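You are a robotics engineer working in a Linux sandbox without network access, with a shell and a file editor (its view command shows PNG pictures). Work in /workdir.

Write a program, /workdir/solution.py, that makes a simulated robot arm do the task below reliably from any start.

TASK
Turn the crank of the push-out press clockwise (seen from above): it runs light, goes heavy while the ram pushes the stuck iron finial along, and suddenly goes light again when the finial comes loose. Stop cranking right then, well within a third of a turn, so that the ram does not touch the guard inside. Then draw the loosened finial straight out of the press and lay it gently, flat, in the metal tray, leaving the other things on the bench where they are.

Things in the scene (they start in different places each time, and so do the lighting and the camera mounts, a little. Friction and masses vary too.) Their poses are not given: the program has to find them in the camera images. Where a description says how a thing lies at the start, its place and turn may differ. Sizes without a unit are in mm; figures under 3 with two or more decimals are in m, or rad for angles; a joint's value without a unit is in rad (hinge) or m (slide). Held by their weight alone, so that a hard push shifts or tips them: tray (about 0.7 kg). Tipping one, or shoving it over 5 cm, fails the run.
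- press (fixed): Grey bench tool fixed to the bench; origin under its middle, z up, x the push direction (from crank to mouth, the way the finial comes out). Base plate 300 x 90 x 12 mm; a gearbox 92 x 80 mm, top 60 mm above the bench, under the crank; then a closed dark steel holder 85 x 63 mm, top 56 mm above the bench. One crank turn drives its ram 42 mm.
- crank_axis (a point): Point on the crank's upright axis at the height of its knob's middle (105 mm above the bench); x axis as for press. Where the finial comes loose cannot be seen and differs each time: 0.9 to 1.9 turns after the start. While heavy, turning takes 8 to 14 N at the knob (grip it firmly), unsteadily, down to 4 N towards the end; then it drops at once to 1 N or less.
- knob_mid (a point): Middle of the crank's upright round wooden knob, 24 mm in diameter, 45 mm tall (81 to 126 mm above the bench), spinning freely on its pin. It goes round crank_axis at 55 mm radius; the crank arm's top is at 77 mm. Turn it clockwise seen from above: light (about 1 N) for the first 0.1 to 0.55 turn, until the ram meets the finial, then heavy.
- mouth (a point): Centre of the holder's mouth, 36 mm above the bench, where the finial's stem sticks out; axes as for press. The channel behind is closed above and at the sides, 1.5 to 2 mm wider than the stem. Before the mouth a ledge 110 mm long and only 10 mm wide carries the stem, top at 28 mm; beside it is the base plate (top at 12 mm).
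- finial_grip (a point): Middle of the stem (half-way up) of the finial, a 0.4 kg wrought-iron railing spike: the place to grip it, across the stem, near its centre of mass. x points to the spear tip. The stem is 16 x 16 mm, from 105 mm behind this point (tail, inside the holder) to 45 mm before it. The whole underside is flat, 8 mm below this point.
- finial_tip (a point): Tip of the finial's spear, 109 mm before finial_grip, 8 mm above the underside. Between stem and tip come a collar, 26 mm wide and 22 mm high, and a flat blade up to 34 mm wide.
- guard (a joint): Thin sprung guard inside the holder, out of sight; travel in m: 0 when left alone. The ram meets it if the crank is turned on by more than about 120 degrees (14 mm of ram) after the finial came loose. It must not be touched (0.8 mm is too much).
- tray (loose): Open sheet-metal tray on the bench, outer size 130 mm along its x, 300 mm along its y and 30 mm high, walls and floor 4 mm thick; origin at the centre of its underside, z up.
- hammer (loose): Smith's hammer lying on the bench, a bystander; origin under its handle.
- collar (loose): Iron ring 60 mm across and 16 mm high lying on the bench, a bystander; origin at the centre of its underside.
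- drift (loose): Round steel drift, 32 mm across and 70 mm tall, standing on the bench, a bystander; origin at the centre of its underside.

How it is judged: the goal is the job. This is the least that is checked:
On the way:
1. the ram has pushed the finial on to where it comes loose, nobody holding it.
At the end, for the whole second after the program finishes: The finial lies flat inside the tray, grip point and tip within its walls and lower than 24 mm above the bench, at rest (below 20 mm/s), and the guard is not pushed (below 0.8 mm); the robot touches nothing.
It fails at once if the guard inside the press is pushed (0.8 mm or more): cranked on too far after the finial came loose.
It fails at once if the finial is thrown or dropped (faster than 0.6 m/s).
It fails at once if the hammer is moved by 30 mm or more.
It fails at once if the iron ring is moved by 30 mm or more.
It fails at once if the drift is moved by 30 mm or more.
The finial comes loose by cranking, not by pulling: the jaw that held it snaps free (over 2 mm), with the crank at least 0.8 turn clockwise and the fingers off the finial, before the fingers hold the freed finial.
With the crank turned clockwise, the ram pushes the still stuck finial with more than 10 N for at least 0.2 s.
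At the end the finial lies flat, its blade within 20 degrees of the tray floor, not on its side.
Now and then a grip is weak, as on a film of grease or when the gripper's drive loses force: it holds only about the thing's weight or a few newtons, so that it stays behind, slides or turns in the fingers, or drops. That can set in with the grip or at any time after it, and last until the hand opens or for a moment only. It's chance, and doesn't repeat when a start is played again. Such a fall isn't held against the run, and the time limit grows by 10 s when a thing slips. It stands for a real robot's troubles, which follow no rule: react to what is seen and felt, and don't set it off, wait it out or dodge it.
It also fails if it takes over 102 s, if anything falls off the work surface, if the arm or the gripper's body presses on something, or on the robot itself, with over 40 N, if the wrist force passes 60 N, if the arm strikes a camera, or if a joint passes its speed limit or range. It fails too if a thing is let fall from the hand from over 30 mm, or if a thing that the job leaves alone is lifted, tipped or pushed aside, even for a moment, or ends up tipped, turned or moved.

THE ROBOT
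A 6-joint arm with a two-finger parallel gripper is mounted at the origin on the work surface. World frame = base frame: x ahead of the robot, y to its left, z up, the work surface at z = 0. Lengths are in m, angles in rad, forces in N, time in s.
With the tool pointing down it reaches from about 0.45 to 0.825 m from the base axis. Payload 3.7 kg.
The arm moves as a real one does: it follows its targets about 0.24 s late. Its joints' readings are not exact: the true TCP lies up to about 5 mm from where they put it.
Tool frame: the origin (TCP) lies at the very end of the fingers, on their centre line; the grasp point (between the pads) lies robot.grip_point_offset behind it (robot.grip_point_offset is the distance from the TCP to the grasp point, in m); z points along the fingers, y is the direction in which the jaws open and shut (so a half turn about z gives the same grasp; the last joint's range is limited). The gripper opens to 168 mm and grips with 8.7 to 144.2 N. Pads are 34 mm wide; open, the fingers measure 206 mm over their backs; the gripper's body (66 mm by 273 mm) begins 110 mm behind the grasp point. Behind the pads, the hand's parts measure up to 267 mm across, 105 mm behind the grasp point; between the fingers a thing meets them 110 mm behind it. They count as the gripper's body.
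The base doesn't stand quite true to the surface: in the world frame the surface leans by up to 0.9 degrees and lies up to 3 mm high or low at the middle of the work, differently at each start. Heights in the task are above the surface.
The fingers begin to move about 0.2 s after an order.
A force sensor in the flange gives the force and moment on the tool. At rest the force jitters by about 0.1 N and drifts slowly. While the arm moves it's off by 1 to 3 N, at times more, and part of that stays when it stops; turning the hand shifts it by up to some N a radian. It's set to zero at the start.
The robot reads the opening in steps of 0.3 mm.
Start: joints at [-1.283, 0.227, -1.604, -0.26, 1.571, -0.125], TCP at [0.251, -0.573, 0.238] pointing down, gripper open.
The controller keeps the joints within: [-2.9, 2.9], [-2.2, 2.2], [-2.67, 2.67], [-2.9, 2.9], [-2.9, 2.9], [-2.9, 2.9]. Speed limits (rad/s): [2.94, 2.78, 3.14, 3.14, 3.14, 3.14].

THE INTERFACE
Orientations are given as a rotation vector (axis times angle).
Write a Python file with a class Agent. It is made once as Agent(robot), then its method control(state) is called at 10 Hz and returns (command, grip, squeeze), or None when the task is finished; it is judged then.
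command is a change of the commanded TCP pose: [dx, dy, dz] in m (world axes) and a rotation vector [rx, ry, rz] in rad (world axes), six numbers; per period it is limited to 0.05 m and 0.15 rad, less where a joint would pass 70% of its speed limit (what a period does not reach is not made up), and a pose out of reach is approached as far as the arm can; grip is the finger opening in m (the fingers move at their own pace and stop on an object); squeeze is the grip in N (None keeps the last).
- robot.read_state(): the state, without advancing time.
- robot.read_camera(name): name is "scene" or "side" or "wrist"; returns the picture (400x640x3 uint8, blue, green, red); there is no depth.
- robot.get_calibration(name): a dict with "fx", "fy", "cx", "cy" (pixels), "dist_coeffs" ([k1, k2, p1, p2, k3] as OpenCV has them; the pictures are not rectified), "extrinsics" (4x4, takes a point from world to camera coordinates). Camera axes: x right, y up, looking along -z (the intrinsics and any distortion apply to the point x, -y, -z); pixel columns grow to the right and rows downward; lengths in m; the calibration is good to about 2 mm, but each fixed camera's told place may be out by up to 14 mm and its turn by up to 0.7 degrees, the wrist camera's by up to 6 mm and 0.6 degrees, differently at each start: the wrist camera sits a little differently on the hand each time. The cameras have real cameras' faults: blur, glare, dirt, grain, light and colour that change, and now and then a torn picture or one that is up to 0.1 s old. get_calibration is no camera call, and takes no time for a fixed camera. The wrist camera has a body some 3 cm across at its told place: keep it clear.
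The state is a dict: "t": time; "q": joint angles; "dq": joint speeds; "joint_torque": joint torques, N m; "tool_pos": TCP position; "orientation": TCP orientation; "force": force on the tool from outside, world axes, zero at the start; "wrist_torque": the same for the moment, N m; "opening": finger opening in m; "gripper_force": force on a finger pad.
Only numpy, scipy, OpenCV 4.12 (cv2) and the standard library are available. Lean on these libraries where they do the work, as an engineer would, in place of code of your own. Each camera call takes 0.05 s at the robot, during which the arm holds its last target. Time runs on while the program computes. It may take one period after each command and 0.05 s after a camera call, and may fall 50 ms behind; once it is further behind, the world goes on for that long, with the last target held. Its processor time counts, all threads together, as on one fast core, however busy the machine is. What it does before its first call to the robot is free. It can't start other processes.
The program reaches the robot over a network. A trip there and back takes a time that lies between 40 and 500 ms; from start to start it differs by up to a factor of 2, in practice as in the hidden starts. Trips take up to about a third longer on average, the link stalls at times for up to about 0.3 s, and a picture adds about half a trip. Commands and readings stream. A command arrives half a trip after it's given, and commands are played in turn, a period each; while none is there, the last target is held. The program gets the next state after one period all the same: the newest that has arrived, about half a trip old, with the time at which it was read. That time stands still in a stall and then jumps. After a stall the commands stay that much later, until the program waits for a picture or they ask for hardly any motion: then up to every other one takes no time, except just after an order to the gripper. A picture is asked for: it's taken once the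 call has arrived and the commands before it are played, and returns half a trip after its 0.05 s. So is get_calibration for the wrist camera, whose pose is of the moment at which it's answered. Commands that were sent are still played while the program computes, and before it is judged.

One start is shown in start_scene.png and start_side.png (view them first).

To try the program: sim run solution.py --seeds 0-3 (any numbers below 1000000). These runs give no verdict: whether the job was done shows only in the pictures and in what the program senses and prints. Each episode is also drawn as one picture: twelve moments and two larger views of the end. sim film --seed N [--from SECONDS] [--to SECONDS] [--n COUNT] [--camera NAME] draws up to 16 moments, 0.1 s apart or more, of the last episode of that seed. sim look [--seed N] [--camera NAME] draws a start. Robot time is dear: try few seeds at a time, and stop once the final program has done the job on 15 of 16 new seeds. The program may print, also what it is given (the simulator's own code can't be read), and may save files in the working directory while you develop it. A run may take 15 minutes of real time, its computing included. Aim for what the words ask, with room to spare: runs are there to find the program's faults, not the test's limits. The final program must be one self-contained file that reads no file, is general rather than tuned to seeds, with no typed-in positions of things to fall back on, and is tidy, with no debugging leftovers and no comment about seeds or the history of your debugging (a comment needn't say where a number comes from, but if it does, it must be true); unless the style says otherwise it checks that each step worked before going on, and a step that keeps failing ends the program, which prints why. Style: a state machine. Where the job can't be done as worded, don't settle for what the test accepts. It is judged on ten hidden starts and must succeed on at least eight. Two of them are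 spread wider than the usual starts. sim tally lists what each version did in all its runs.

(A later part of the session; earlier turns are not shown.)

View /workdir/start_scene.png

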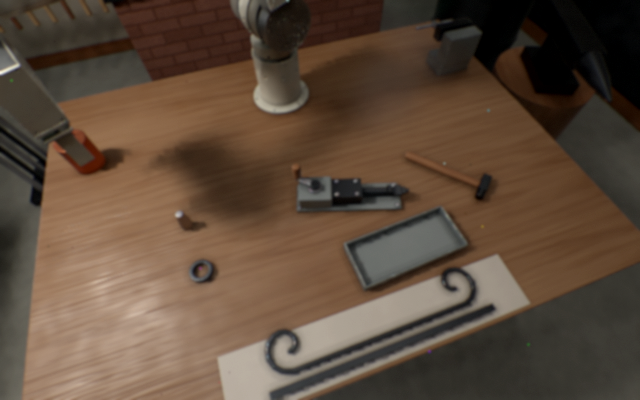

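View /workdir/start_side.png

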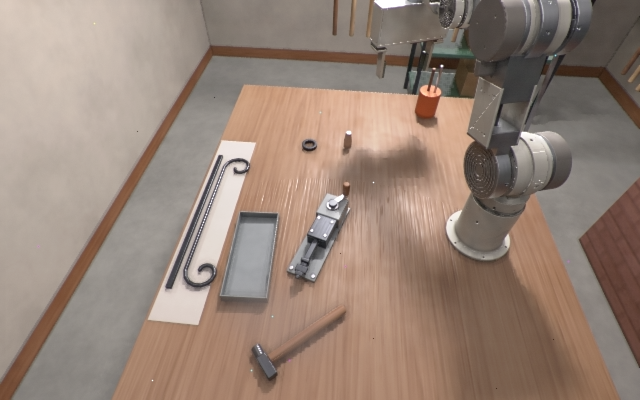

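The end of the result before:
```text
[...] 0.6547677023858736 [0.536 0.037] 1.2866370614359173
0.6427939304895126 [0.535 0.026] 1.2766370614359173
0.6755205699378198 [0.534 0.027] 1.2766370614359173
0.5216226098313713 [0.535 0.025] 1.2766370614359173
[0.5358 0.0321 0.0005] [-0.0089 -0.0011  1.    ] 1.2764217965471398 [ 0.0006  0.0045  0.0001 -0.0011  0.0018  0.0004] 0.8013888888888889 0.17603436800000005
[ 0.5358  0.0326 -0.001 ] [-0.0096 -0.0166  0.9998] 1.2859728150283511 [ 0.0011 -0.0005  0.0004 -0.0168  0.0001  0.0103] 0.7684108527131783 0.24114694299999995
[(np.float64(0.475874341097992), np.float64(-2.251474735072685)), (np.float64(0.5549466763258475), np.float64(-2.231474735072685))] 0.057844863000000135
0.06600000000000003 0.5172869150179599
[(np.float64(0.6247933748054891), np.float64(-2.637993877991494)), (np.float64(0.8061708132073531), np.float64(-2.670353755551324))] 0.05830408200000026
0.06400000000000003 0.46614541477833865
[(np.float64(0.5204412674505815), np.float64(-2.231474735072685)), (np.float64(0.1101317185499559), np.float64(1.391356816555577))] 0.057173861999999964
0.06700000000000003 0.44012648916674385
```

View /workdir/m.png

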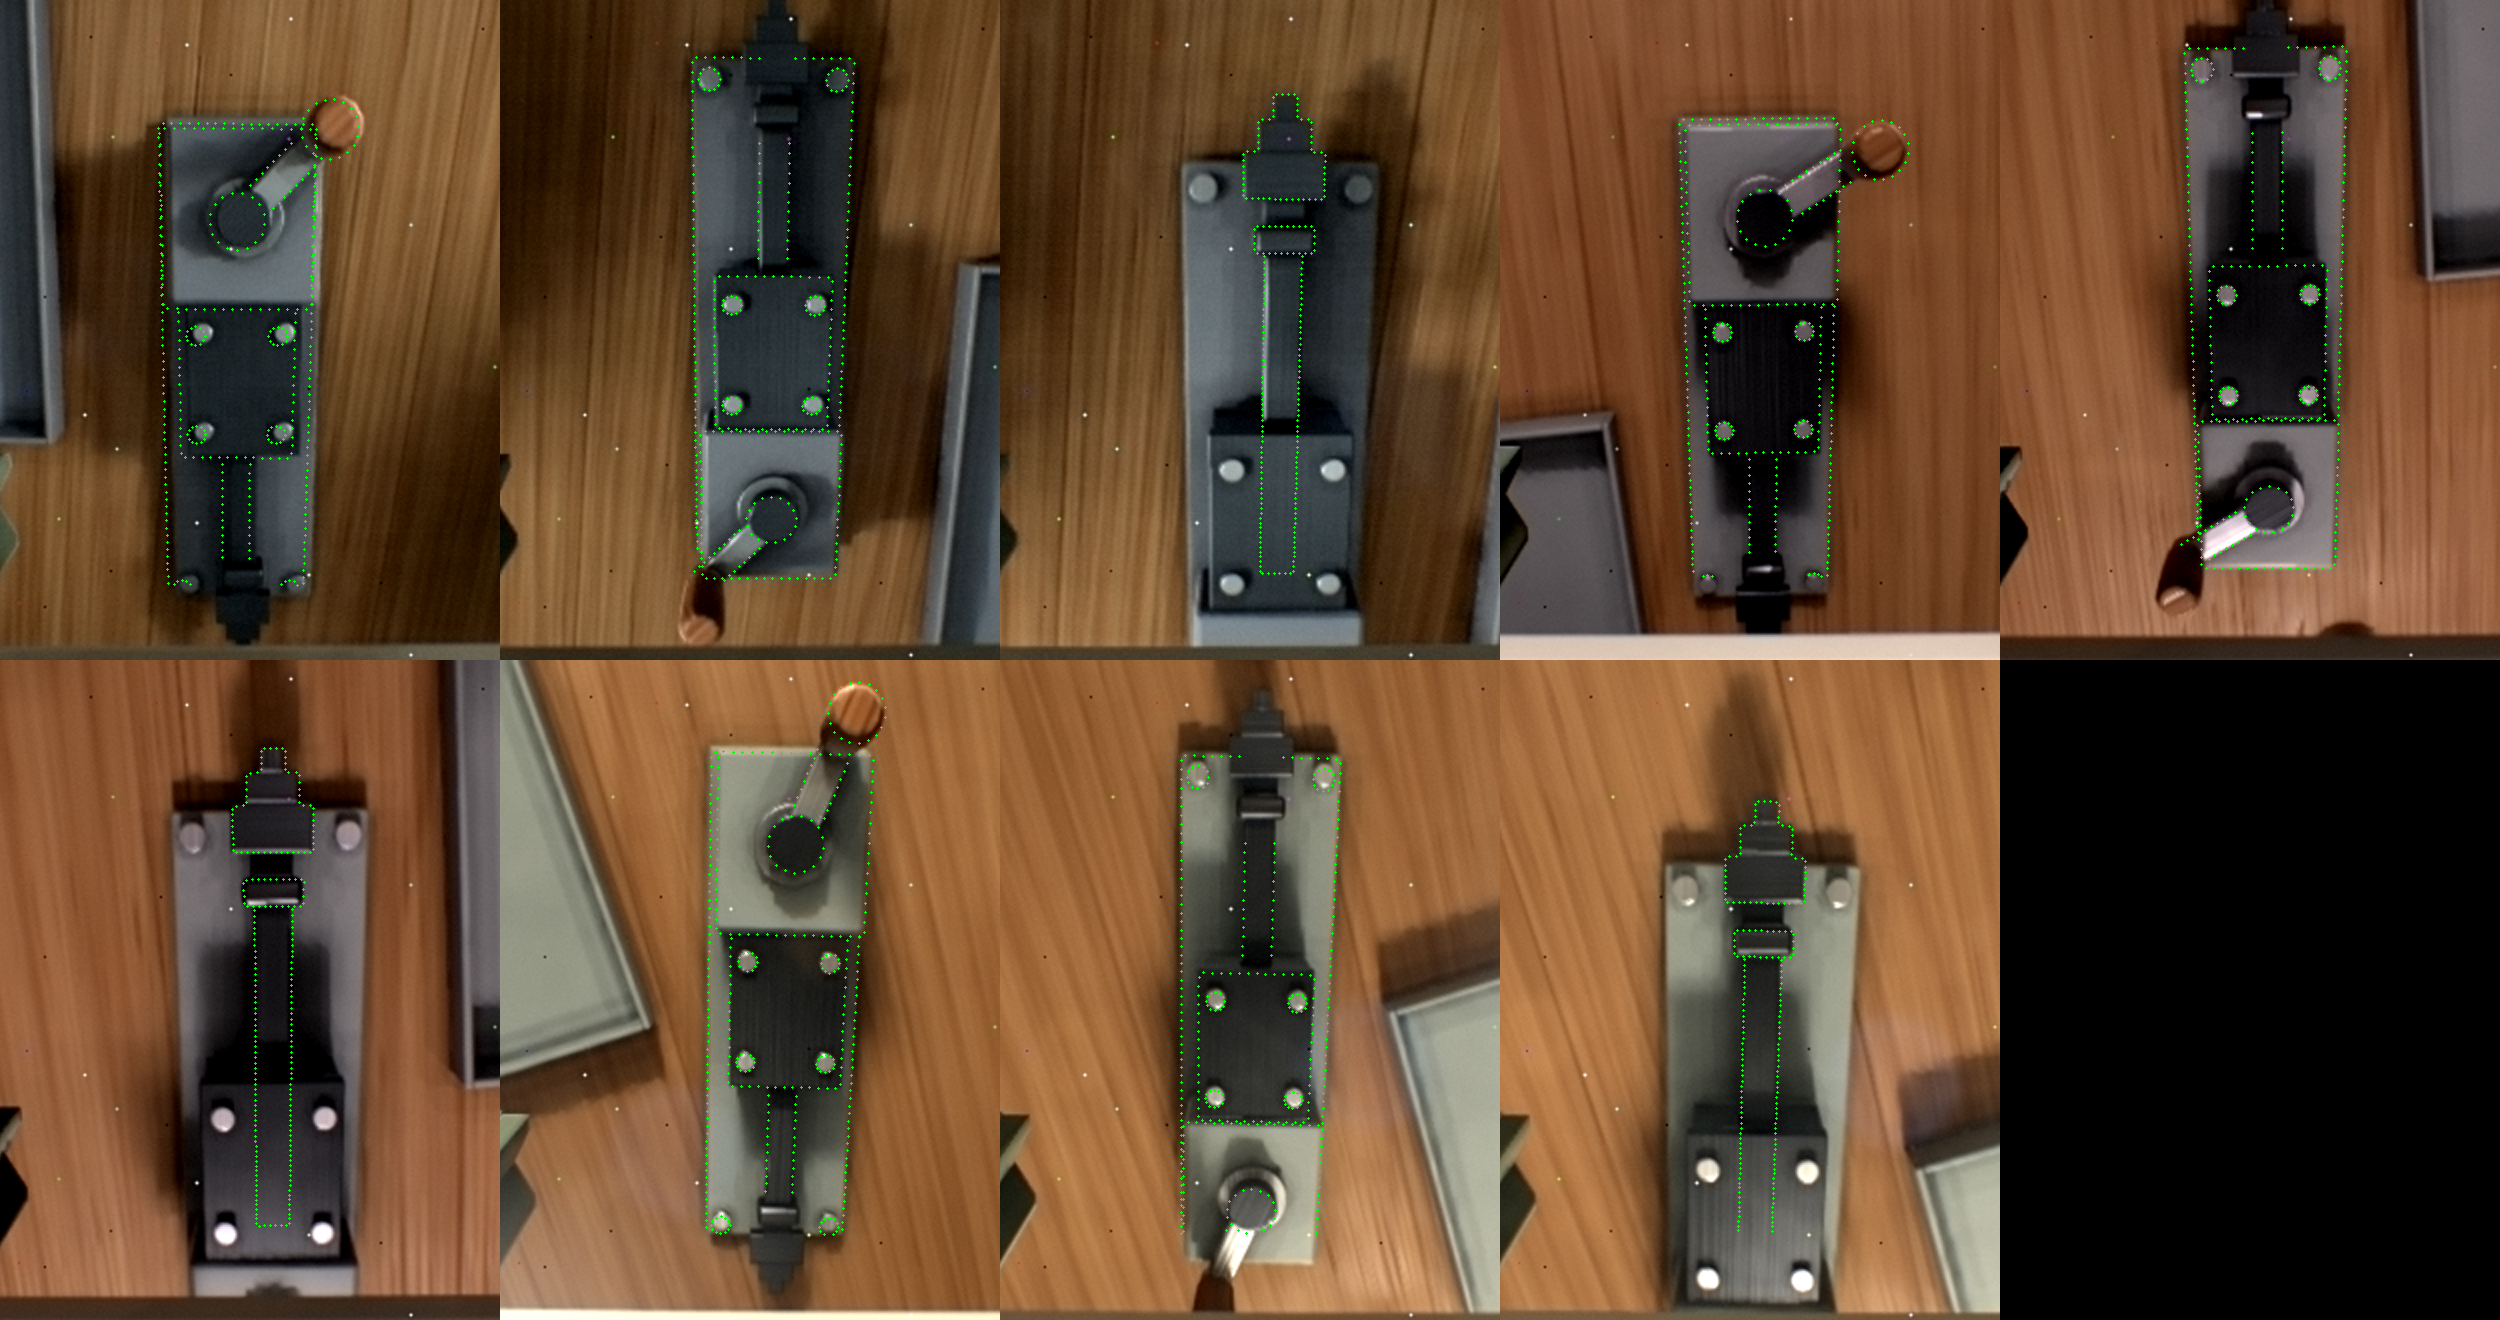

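```bash
cd /workdir; mkdir -p log; cat > arm.py <<'E'


# ------------------------------------------------------------------------------- motion

PERIOD = 0.1
WRIST_RANGE = 2.6         # how far the hand may be turned from pointing away from the base
OPEN = 0.168


def downward(yaw):
    """Orientation of the tool pointing down with its x axis along yaw."""
    return Rotation.from_euler("xz", [np.pi, yaw])


def within_wrist_range(yaw, position):
    bearing = np.arctan2(position[1], position[0])
    return np.clip(yaw, bearing - WRIST_RANGE, bearing + WRIST_RANGE)


def grasp_yaw(T):
    """Hand yaw that puts the jaws across T's x axis, with the camera on its +x side if the wrist can."""
    bearing = np.arctan2(T[1, 3], T[0, 3])
    turn = wrap(yaw_of(T) - bearing)
    return bearing + (turn if abs(turn) < WRIST_RANGE else turn - np.sign(turn) * np.pi)


class Arm:
    """Keeps the commanded pose and grip. Its motions are generators of commands, one a period."""

    def __init__(self, robot):
        self.robot = robot
        self.state = None
        self.recent = deque(maxlen=30)
        self.opening, self.squeeze = OPEN, 20.0
        self.mount_error = np.zeros(6)

    def update(self, state):
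        if self.state is None:
            self.target = np.array(state["tool_pos"])
            self.orientation = Rotation.from_rotvec(state["orientation"])
            self.yaw = yaw_of(self.orientation.as_matrix())
        self.fresh = self.state is None or state["t"] > self.state["t"]
        if self.fresh:
            self.state = state
            self.recent.append(state)

    @property
    def position(self):
        return np.array(self.state["tool_pos"])

    def mean(self, key, count):
        return np.mean([state[key] for state in list(self.recent)[-count:]], 0)

    def step(self, target=None, yaw=None):
        target = self.target if target is None else np.array(target)
        self.yaw = self.yaw if yaw is None else yaw
        orientation = downward(self.yaw)
        command = np.r_[target - self.target, (orientation * self.orientation.inv()).as_rotvec()]
        self.target, self.orientation = target, orientation
        return command, self.opening, self.squeeze

    def wait(self, seconds):
        for _ in range(round(seconds / PERIOD)):
            yield self.step()

    def glide(self, goal, yaw=None, speed=0.4):
        """Command a straight move that starts and ends softly; the arm follows it late."""
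        start, start_yaw = self.target, self.yaw
        yaw = start_yaw if yaw is None else yaw
        distance = np.linalg.norm(goal - start)
        seconds = max(distance / speed, abs(yaw - start_yaw) / 1.4)
        ramp = int(np.clip(np.sqrt(max(distance, 0.2 * abs(yaw - start_yaw))) * 10, 1, 4))
        rate = np.convolve(np.ones(max(ramp, int(np.ceil(seconds / PERIOD)))), np.ones(ramp))
        for share in np.cumsum(rate) / rate.sum():
            yield self.step(start + share * (goal - start), start_yaw + share * (yaw - start_yaw))

    def settle(self, tolerance=0.003):
        """Wait until the arm stands at its target; False if it does not get there."""
        for _ in range(25):
            yield self.step()
            turn = (Rotation.from_rotvec(self.state["orientation"]) * self.orientation.inv()).magnitude()
            if (np.linalg.norm(self.position - self.target) < tolerance and turn < 0.02
                    and np.abs(self.state["dq"]).max() < 0.015):
                return True
        return False

    def move(self, goal, yaw=None, speed=0.4):
        yield from self.glide(goal, yaw, speed)
        return (yield from self.settle())

    def fingers(self, opening, squeeze=None):
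        """Open or close the fingers and wait until they have stopped."""
        self.opening, self.squeeze = opening, squeeze or self.squeeze
        before = self.state["opening"]
        for tick in range(35):
            yield self.step()
            last = [state["opening"] for state in list(self.recent)[-3:]]
            if abs(last[-1] - opening) < 0.002 or (np.ptp(last) < 0.0005 and (abs(last[-1] - before) > 0.002 or tick > 12)):
                return

    def picture(self, camera="wrist"):
        image, calibration = self.robot.read_camera(camera), self.robot.get_calibration(camera)
        if camera != "wrist":
            return View(image, calibration)
        self.update(self.robot.read_state())
        view = View(image, calibration, twist(np.r_[self.position, self.state["orientation"]]), self.state["opening"])
        view.mount(self.mount_error)
        return view
E
cat > exp.py <<'E'

class Agent:
    def __init__(s,robot):
        s.arm=Arm(robot); s.g=s.run(); s.name='x'
    def control(s,st):
        s.arm.update(st)
        return next(s.g,None)
    def run(s):
        a=s.arm
        (_,P),_=survey([a.picture('side'),a.picture('scene')])
        y=grasp_yaw(P);V=[];st=[]
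        for p,yy in (([-.01,0,.23],y-np.pi),([0,0,.23],y)):
            yield from a.move(apply(P,p),yy)
            v=a.picture();V.append(v)
            _,T=search(v,PRESS,P,.036,.004,.08,.02,2.0);_,T=search(v,PRESS,T,.004,.001,.02,.01,0.8);st.append(T)
        P,m,sh=fit(V,PRESS,st,[.02,.02,.004,.008,.008,.05],np.zeros(6));a.mount_error=m
        ax=P@pose((CRANK_X,0,0));sc,th=crank_angle(V,ax);print(a.state['t'],P[:3,3],m,sh,sc,th)
        c=apply(ax,(0,0,.094));k=c+CRANK_RADIUS*heading(th)
        a.opening=.06
        yield from a.glide(k+.06*UP)
        yield from a.move(k,speed=.1)
        yield from a.wait(.5)
        f0=a.mean('force',4);s.name='close'
        yield from a.fingers(0,70)
        yield from a.wait(.5)
        print(a.state['t'],a.state['opening'],a.state['force']-f0,a.position-k)
        s.name='crank';s.extra=dict(c=c.copy(),f0=f0,th=th)
        th0=th;heavy=0;low=0;w=0
        while th0-th<2.1*2*np.pi:
            w=min(.06,w+.015);th-=w
            f=a.state['force']-f0;d=a.position-c;an=np.arctan2(d[1],d[0])
            ft=f@heading(an+np.pi/2);fr=f@heading(an)
            if a.fresh:
                c=c+heading(an)*fr*0.00001
                heavy+=ft>6
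                low=low+1 if ft<2.5 else 0
            if heavy>5 and low>2 and th0-th>5 or np.linalg.norm(f)>35: break
            yield a.step(c+CRANK_RADIUS*heading(th))
        print('turns',(th0-th)/2/np.pi,c-s.extra['c']);s.name='stop'
        yield from a.wait(1.5)
        yield from a.fingers(.06)
        yield from a.wait(.5)
        yield from a.glide(a.target+.07*UP)
        a.opening=OPEN
        yield from a.move(apply(P,(.07,0,.16)))
        a.picture()
        a.opening=0
        yield from a.move(apply(P,(.1,0,.055)),speed=.2)
        yield from a.fingers(0);s.name='touch'
        a.picture()
        yield from a.wait(.5);f0=a.mean('force',4)
        for i in range(40):
            yield a.step(a.target-.0005*UP)
            if a.state['force'][2]-f0[2]>4:break
        yield from a.wait(1)
        print('touch',apply(np.linalg.inv(P),a.position),a.state['force']-f0)
        yield from a.move(apply(P,(.1,0,.07)),speed=.2)
E
cat > wrap.py <<'E'

import pickle as _pk, time as _tm
_A=Agent
class _R:
    def __init__(s,r): s.r=r; s.pics=[]; s.grip_point_offset=r.grip_point_offset
    def read_camera(s,n): s.im=s.r.read_camera(n); return s.im
    def get_calibration(s,n):
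        c=s.r.get_calibration(n); s.pics.append((n,s.im,c,s.r.read_state())); return c
    def read_state(s): return s.r.read_state()
class Agent(_A):
    def __init__(s,robot):
        s._r=_R(robot); s._log=[]; _A.__init__(s,s._r); s._id='%d'%(_tm.time_ns()//1000%10**10); s._last=None
    def control(s,st):
        try: out=_A.control(s,st)
        except Exception:
            s._dump(); raise
        s._log.append((s.name,st,s.arm.target.copy(),s.arm.opening,s.arm.squeeze))
        if s.name!=s._last: print('[%.1f %s]'%(st['t'],s.name),end=' '); s._last=s.name
        if len(s._log)==1: print('LOG',s._id)
        if out is None or len(s._log)%20==0: s._dump(out is None or len(s._r.pics)!=getattr(s,'_n',0))
        return out
    def _dump(s,pics=True):
        _pk.dump((s._log,{k:v for k,v in s.__dict__.items() if isinstance(v,(np.ndarray,float,int,dict)) and k[0]!='_' and k not in('states','tries')},s.arm.mount_error),open('log/%s.pkl'%s._id,'wb'))
        if pics: _pk.dump(s._r.pics,open('log/%s.pic'%s._id,'wb')); s._n=len(s._r.pics)
E
cat vis.py arm.py exp.py wrap.py > run.py; sim run run.py --seeds 0-2
```

```text
seed 0: stopped at 24.20 s: the force at the wrist passed 60 N (24.2 s, 0.68 s of it while the program computed)
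  peaks (forces smoothed over 0.04 s; joint_speed as a share of its limit): {'wrist_N': 60.09, 'joint_speed': 0.43}
  printed:
    [0.0 x] LOG 1375678825
    7.35 [ 0.53229568 -0.02372741  0.0050609 ] [ 0.00162607  0.00322633 -0.00080153 -0.00292757 -0.00647504 -0.00103711] 0.7829787234042553 0.24601661048525258 -2.650353755551324
    [10.2 close] 11.4583 0.021888 [ 2.75880879  2.00327022 -0.32882934] [ 1.91940124e-04 -1.62125346e-05  1.91317112e-04]
    [11.5 crank] turns 1.1697888317254295 [ 0.00080258 -0.00109449  0.        ]
    [23.8 stop] 
seed 1: stopped at 32.77 s: the force at the wrist passed 60 N (32.77 s, 0.69 s of it while the program computed)
  peaks (forces smoothed over 0.04 s; joint_speed as a share of its limit): {'wrist_N': 60.07, 'joint_speed': 0.43}
  printed:
    [0.0 x] LOG 1375826220
    7.475 [0.52153862 0.09323508 0.00104739] [-0.0037377   0.00283754 -0.00018767 -0.00253933 -0.00388571 -0.00010011] 0.838150289017341 0.48795425880428267 -2.231474735072685
    [10.1 close] 11.4833 0.021888 [3.47258086 4.12425689 0.26429557] [ 0.00030497 -0.00014661  0.00059977]
    [11.5 crank] turns 1.0933944590413185 [ 0.00338097 -0.00177719  0.        ]
    [23.0 stop] [29.4 touch] 
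seed 2: stopped at 25.82 s: the force at the wrist passed 60 N (25.82 s, 0.68 s of it while the program computed)
  peaks (forces smoothed over 0.04 s; joint_speed as a share of its limit): {'wrist_N': 60.48, 'joint_speed': 0.43}
  printed:
    [0.0 x] LOG 1375674403
    8.25 [0.53568314 0.03194145 0.0006182 ] [ 6.95395569e-04  3.20353941e-03  2.22375446e-05 -4.19893729e-03
      1.42986863e-03  3.16520635e-04] 0.7874818049490538 0.22905092417945602 -2.241474735072685
    [11.2 close] 12.6583 0.021888 [0.76119985 1.04323853 1.7441844 ] [ 0.00014463 -0.00018846  0.00022216]
    [12.7 crank] turns 1.2175353146529977 [ 0.00307731 -0.00218147  0.        ]
    [25.4 stop] 
seed 0 drawn, picture: /workdir/pics/film_19_0.png
seed 1 drawn, picture: /workdir/pics/film_19_1.png
seed 2 drawn, picture: /workdir/pics/film_19_2.png
3 run
```

```bash
cd /workdir; python3 -c "import matplotlib; print(matplotlib.__version__)"; cat > pl.py <<'E'
import cv2,numpy as np,pickle,sys
def plot(t,Y,title,lo=None,hi=None,W=900,H=300,marks=()):
    im=np.full((H,W,3),255,'uint8');Y=np.array(Y);lo=Y.min() if lo is None else lo;hi=Y.max() if hi is None else hi
    X=lambda x:(x-t[0])/(t[-1]-t[0])*(W-40)+35;Z=lambda y:H-15-(y-lo)/(hi-lo)*(H-30)
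    st=10**np.floor(np.log10((hi-lo)/2));st*=2 if (hi-lo)/st>12 else 1
    for y in np.arange(np.ceil(lo/st)*st,hi,st):cv2.line(im,(35,int(Z(y))),(W,int(Z(y))),(120,)*3 if abs(y)<1e-9 else (220,)*3);cv2.putText(im,'%g'%round(y,4),(0,int(Z(y))),0,.35,(0,0,0))
    for x in np.arange(np.ceil(t[0]),t[-1],2):cv2.putText(im,'%g'%x,(int(X(x)),H-2),0,.35,(0,0,0))
    for x,n in marks:cv2.line(im,(int(X(x)),0),(int(X(x)),H),(200,200,0));cv2.putText(im,n,(int(X(x)),28),0,.4,(0,0,0))
    for y,c in zip(Y,[(0,0,255),(0,160,0),(255,0,0),(0,0,0),(200,0,200)]):cv2.polylines(im,[np.int32(np.c_[X(t),Z(y)]*8)],False,c,1,16,3)
    cv2.putText(im,title,(40,12),0,.45,(0,0,0));return im
def load(i):
    L,ex,m=pickle.load(open(f'log/{i}.pkl','rb'));D={k:np.array([l[1][k] for l in L]) for k in L[0][1]}
    D['name']=np.array([l[0] for l in L]);D['cmd']=np.array([l[2] for l in L]);return D,ex
E
cat > t6.py <<'E'
from pl import *
O=[]
for i in sys.argv[1:]:
    D,ex=load(i);ex=ex['extra'];m=np.isin(D['name'],['close','crank','stop']);m&=D['t']<26.5;t=D['t'][m];d=D['tool_pos'][m]-ex['c'];an=np.arctan2(d[:,1],d[:,0]);f=D['force'][m]-ex['f0'];dc=D['cmd'][m]-ex['c']
    ft=-f[:,0]*np.sin(an)+f[:,1]*np.cos(an);fr=f[:,0]*np.cos(an)+f[:,1]*np.sin(an)
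    O.append(np.hstack([plot(t,[ft,fr,f[:,2]],'ft fr fz',-25,25,H=450),plot(t,[np.hypot(d[:,0],d[:,1])*1e3-55,np.hypot(dc[:,0],dc[:,1])*1e3-55,d[:,2]*1e3,(np.unwrap(an)-np.unwrap(np.arctan2(dc[:,1],dc[:,0])))*10],'r, rcmd, z, lag*10',-6,6,H=450)]))
    m=D['name']=='touch'
    if m.any():print(np.c_[D['t'],D['cmd'][:,2]*1e3,D['tool_pos'][:,2]*1e3,D['force']][m].round(2)[-25:])
cv2.imwrite('m.png',np.vstack(O))
E
python3 t6.py 1375678825 1375826220 1375674403
```

View /workdir/m.png

View /workdir/pics/film_19_0.png

```text
[[ 2.938e+01  5.601e+01  5.716e+01 -3.430e+00  7.010e+00  3.900e-01]
 [ 2.978e+01  5.601e+01  5.662e+01 -3.110e+00  6.570e+00  4.500e-01]
 [ 2.988e+01  5.601e+01  5.659e+01 -3.210e+00  6.820e+00  2.600e-01]
 [ 2.998e+01  5.601e+01  5.657e+01 -3.130e+00  6.410e+00  1.000e-01]
 [ 3.008e+01  5.601e+01  5.656e+01 -3.430e+00  6.580e+00  4.200e-01]
 [ 3.019e+01  5.551e+01  5.656e+01 -3.340e+00  6.390e+00  3.800e-01]
 [ 3.029e+01  5.501e+01  5.655e+01 -3.190e+00  6.200e+00  5.600e-01]
 [ 3.038e+01  5.451e+01  5.655e+01 -3.220e+00  6.530e+00  5.300e-01]
 [ 3.049e+01  5.401e+01  5.646e+01 -2.970e+00  6.730e+00 -9.000e-02]
 [ 3.058e+01  5.351e+01  5.619e+01 -2.800e+00  6.660e+00  1.300e-01]
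 [ 3.068e+01  5.301e+01  5.565e+01 -3.000e+00  7.130e+00  1.800e-01]
 [ 3.078e+01  5.251e+01  5.515e+01 -3.250e+00  7.070e+00  4.600e-01]
 [ 3.089e+01  5.201e+01  5.462e+01 -3.040e+00  6.840e+00  5.300e-01]
 [ 3.098e+01  5.151e+01  5.419e+01 -2.700e+00  6.360e+00  4.000e-01]
 [ 3.108e+01  5.101e+01  5.370e+01 -2.960e+00  6.780e+00  1.000e-02]
 [ 3.119e+01  5.051e+01  5.317e+01 -3.060e+00  6.700e+00  1.200e-01]
 [ 3.129e+01  5.001e+01  5.268e+01 -3.230e+00  6.200e+00  5.000e-01]
 [ 3.136e+01  4.951e+01  5.234e+01 -3.330e+00  6.130e+00  4.500e-01]
 [ 3.148e+01  4.901e+01  5.172e+01 -3.320e+00  6.490e+00  5.700e-01]
 [ 3.158e+01  4.851e+01  5.122e+01 -3.540e+00  6.250e+00  4.500e-01]
 [ 3.168e+01  4.801e+01  5.072e+01 -3.590e+00  6.610e+00  1.600e-01]
 [ 3.178e+01  4.751e+01  5.022e+01 -3.570e+00  6.860e+00  3.300e-01]
 [ 3.188e+01  4.701e+01  4.972e+01 -3.940e+00  6.570e+00  3.100e-01]
 [ 3.198e+01  4.651e+01  4.922e+01 -3.290e+00  7.020e+00  3.600e-01]
 [ 3.208e+01  4.601e+01  4.872e+01 -3.390e+00  6.700e+00  7.000e-02]]
Traceback (most recent call last):
  File "<string>", line 1, in <module>
    import matplotlib; print(matplotlib.__version__)
    ^^^^^^^^^^^^^^^^^
ModuleNotFoundError: No module named 'matplotlib'
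```

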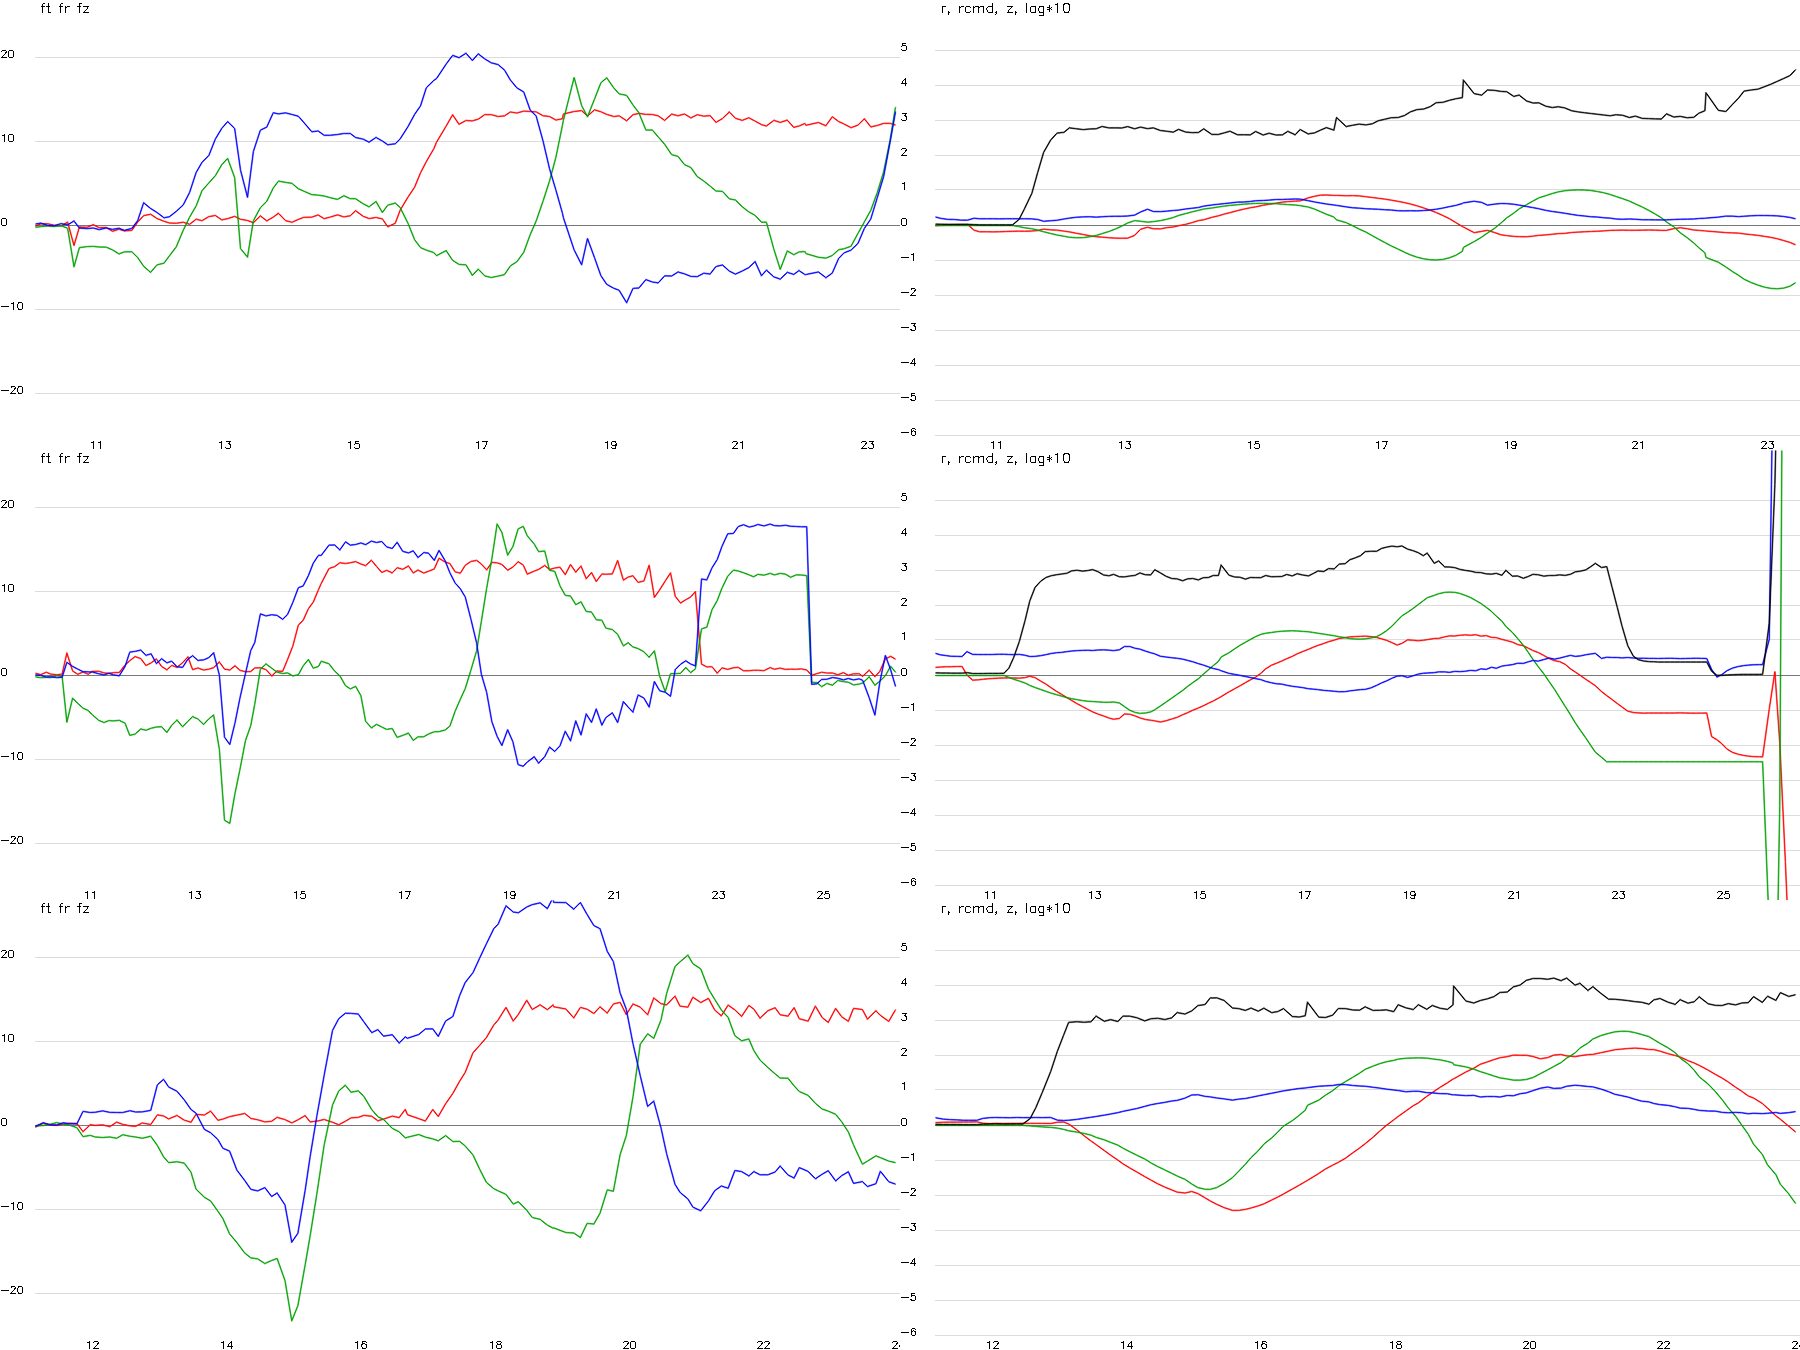

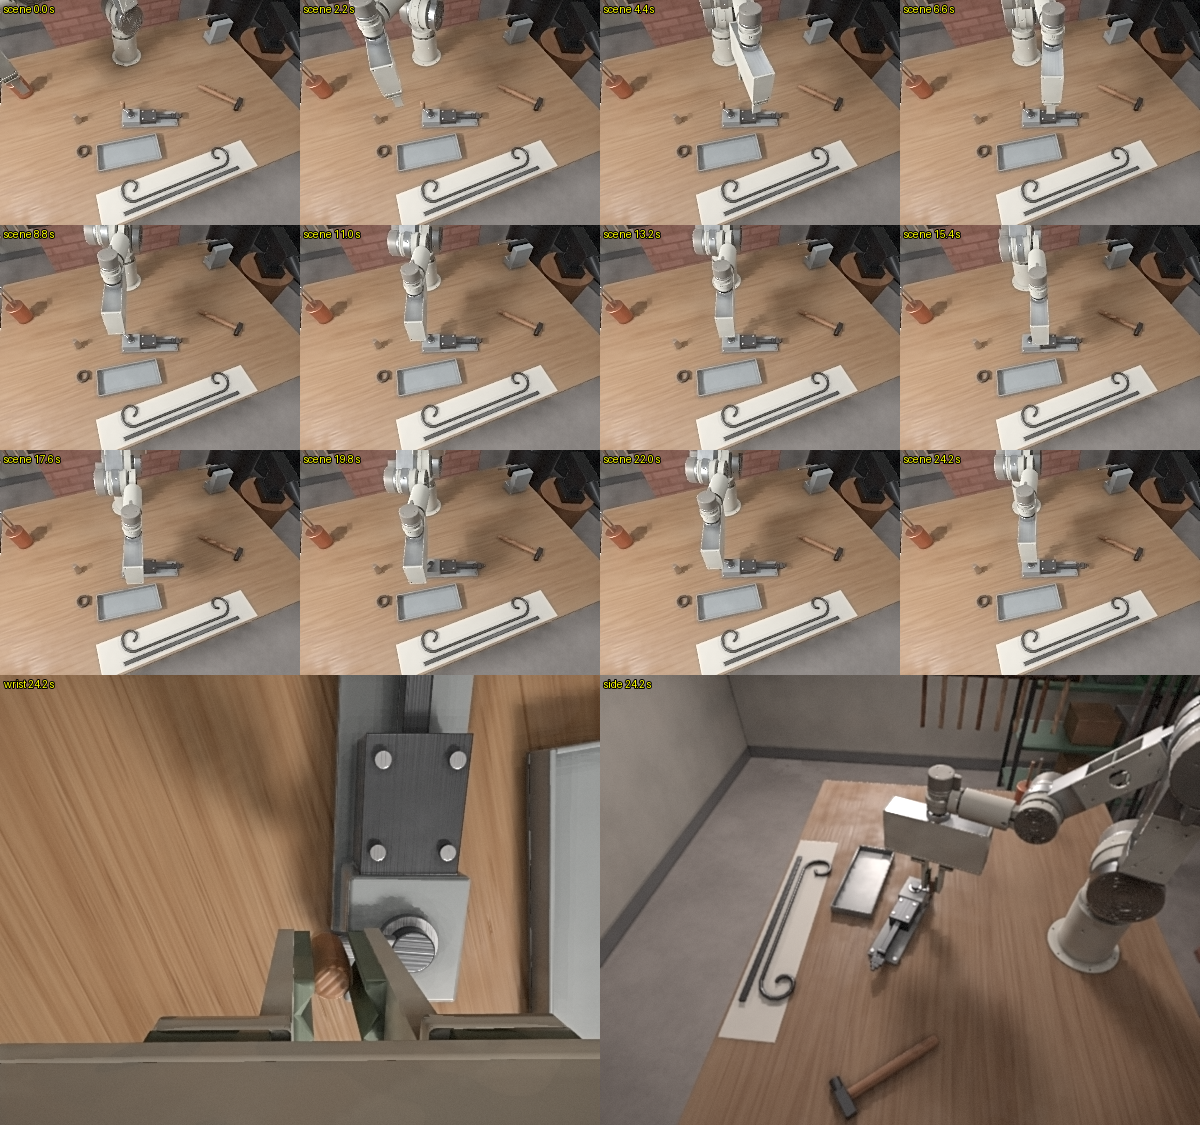

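```bash
cd /workdir; cat > t7.py <<'E'
from pl import *
np.set_printoptions(precision=3,suppress=True,linewidth=170)
O=[]
for i in sys.argv[1:]:
    D,ex=load(i);ex=ex['extra'];m=D['name']=='crank';t=D['t'][m];d=D['tool_pos'][m]-ex['c'];an=np.unwrap(np.arctan2(d[:,1],d[:,0]));f=D['force'][m]-ex['f0'];dc=D['cmd'][m]-ex['c'];ac=np.unwrap(np.arctan2(dc[:,1],dc[:,0]))
    r=np.hypot(d[:,0],d[:,1])*1e3;rc=np.interp(-an,-ac,np.hypot(dc[:,0],dc[:,1])*1e3)
    c,s=np.cos(an),np.sin(an);dq=D['dq'][m];sg=np.tanh(dq/.005)
    fr=f[:,0]*c+f[:,1]*s
    A=np.c_[c*f[:,0],s*f[:,1],c*f[:,1]+s*f[:,0],c*f[:,2],s*f[:,2],c*sg[:,1],c*sg[:,2],s*sg[:,0],c,s,c*0+1]
    x=np.linalg.lstsq(A[8:],(r-rc)[8:],rcond=None)[0];print('Cxx Cyy Cxy Cxz Cyz',x,np.std((A@x-(r-rc))[8:]))
    A=np.c_[f,sg[:,1:3],c*0+1];x=np.linalg.lstsq(A[8:],d[8:,2]*1e3,rcond=None)[0];print('z',x,np.std((A@x-d[:,2]*1e3)[8:]))
    A=np.c_[c,s,c*0+1,fr];x=np.linalg.lstsq(A,r-55,rcond=None)[0];print('circle',x,np.std(A@x-r+55))
    A=np.c_[c,s,c*0+1,f];x2=np.linalg.lstsq(A,d[:,2]*1e3,rcond=None)[0];print('plane',x2,np.std(A@x2-d[:,2]*1e3))
    print(an[[0,-1]],D['opening'][m].min(),D['opening'][m].max(),D['gripper_force'][m][::10])
    O.append(np.hstack([plot(t,list(f.T)+[dq[:,0]*100,dq[:,1]*100],'fxyz dq0 dq1',-25,25,H=450),plot(t,[r-55,rc-55,d[:,2]*1e3,(r-55-np.c_[c,s,c*0+1]@x[:3])],'r, rcmd, z, res',-3,3,H=450)]))
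cv2.imwrite('m.png',np.vstack(O))
E
python3 t7.py 1375678825 1375826220 1375674403
```

View /workdir/m.png

```text
Cxx Cyy Cxy Cxz Cyz [ 0.081  0.069  0.046  0.065 -0.014  0.104 -0.326 -0.465 -0.262  0.381  0.12 ] 0.12615617538110185
z [ 0.044 -0.012  0.05   0.261 -0.173  0.056] 0.09371196329911569
circle [ 0.319  0.35   0.189 -0.032] 0.10491743230150886
plane [ 0.127  0.404  0.457  0.007 -0.001 -0.012] 0.024052910372037415
[-2.648 -9.427] 0.021888 0.022192 [69.958 69.905 69.903 69.778 69.797 69.705 69.701 69.948 70.099 70.056 70.047 70.056 69.809]
Cxx Cyy Cxy Cxz Cyz [-0.019  0.125  0.038 -0.068  0.049  0.122 -0.15  -0.409 -0.172 -0.056 -0.539] 0.16880901611136204
z [ 0.138 -0.03   0.156 -0.622  0.674 -0.668] 0.19380567869277077
circle [ 1.312 -0.486  0.146 -0.023] 0.13039118990405116
plane [-0.469 -0.051  0.195  0.012 -0.    -0.004] 0.019384815444968714
[-2.225 -8.675] 0.021888 0.021888 [69.973 69.948 69.932 69.868 69.806 69.802 69.828 69.929 70.114 70.059 70.024 69.95 ]
Cxx Cyy Cxy Cxz Cyz [ 0.055  0.167  0.011  0.015 -0.07   0.368 -0.497 -0.612  0.161  0.166  0.124] 0.10677355116144226
z [ 0.095 -0.018  0.098  0.225 -0.05  -0.133] 0.08504304634509638
circle [ 2.035 -1.32   0.16  -0.019] 0.13178593799028657
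plane [ 0.289  0.513  0.749  0.011 -0.    -0.007] 0.022232485849523097
[-2.237 -8.614] 0.021888 0.021888 [69.956 69.967 70.116 69.814 69.825 69.739 69.645 69.676 70.062 70.112 70.083 70.107]
```

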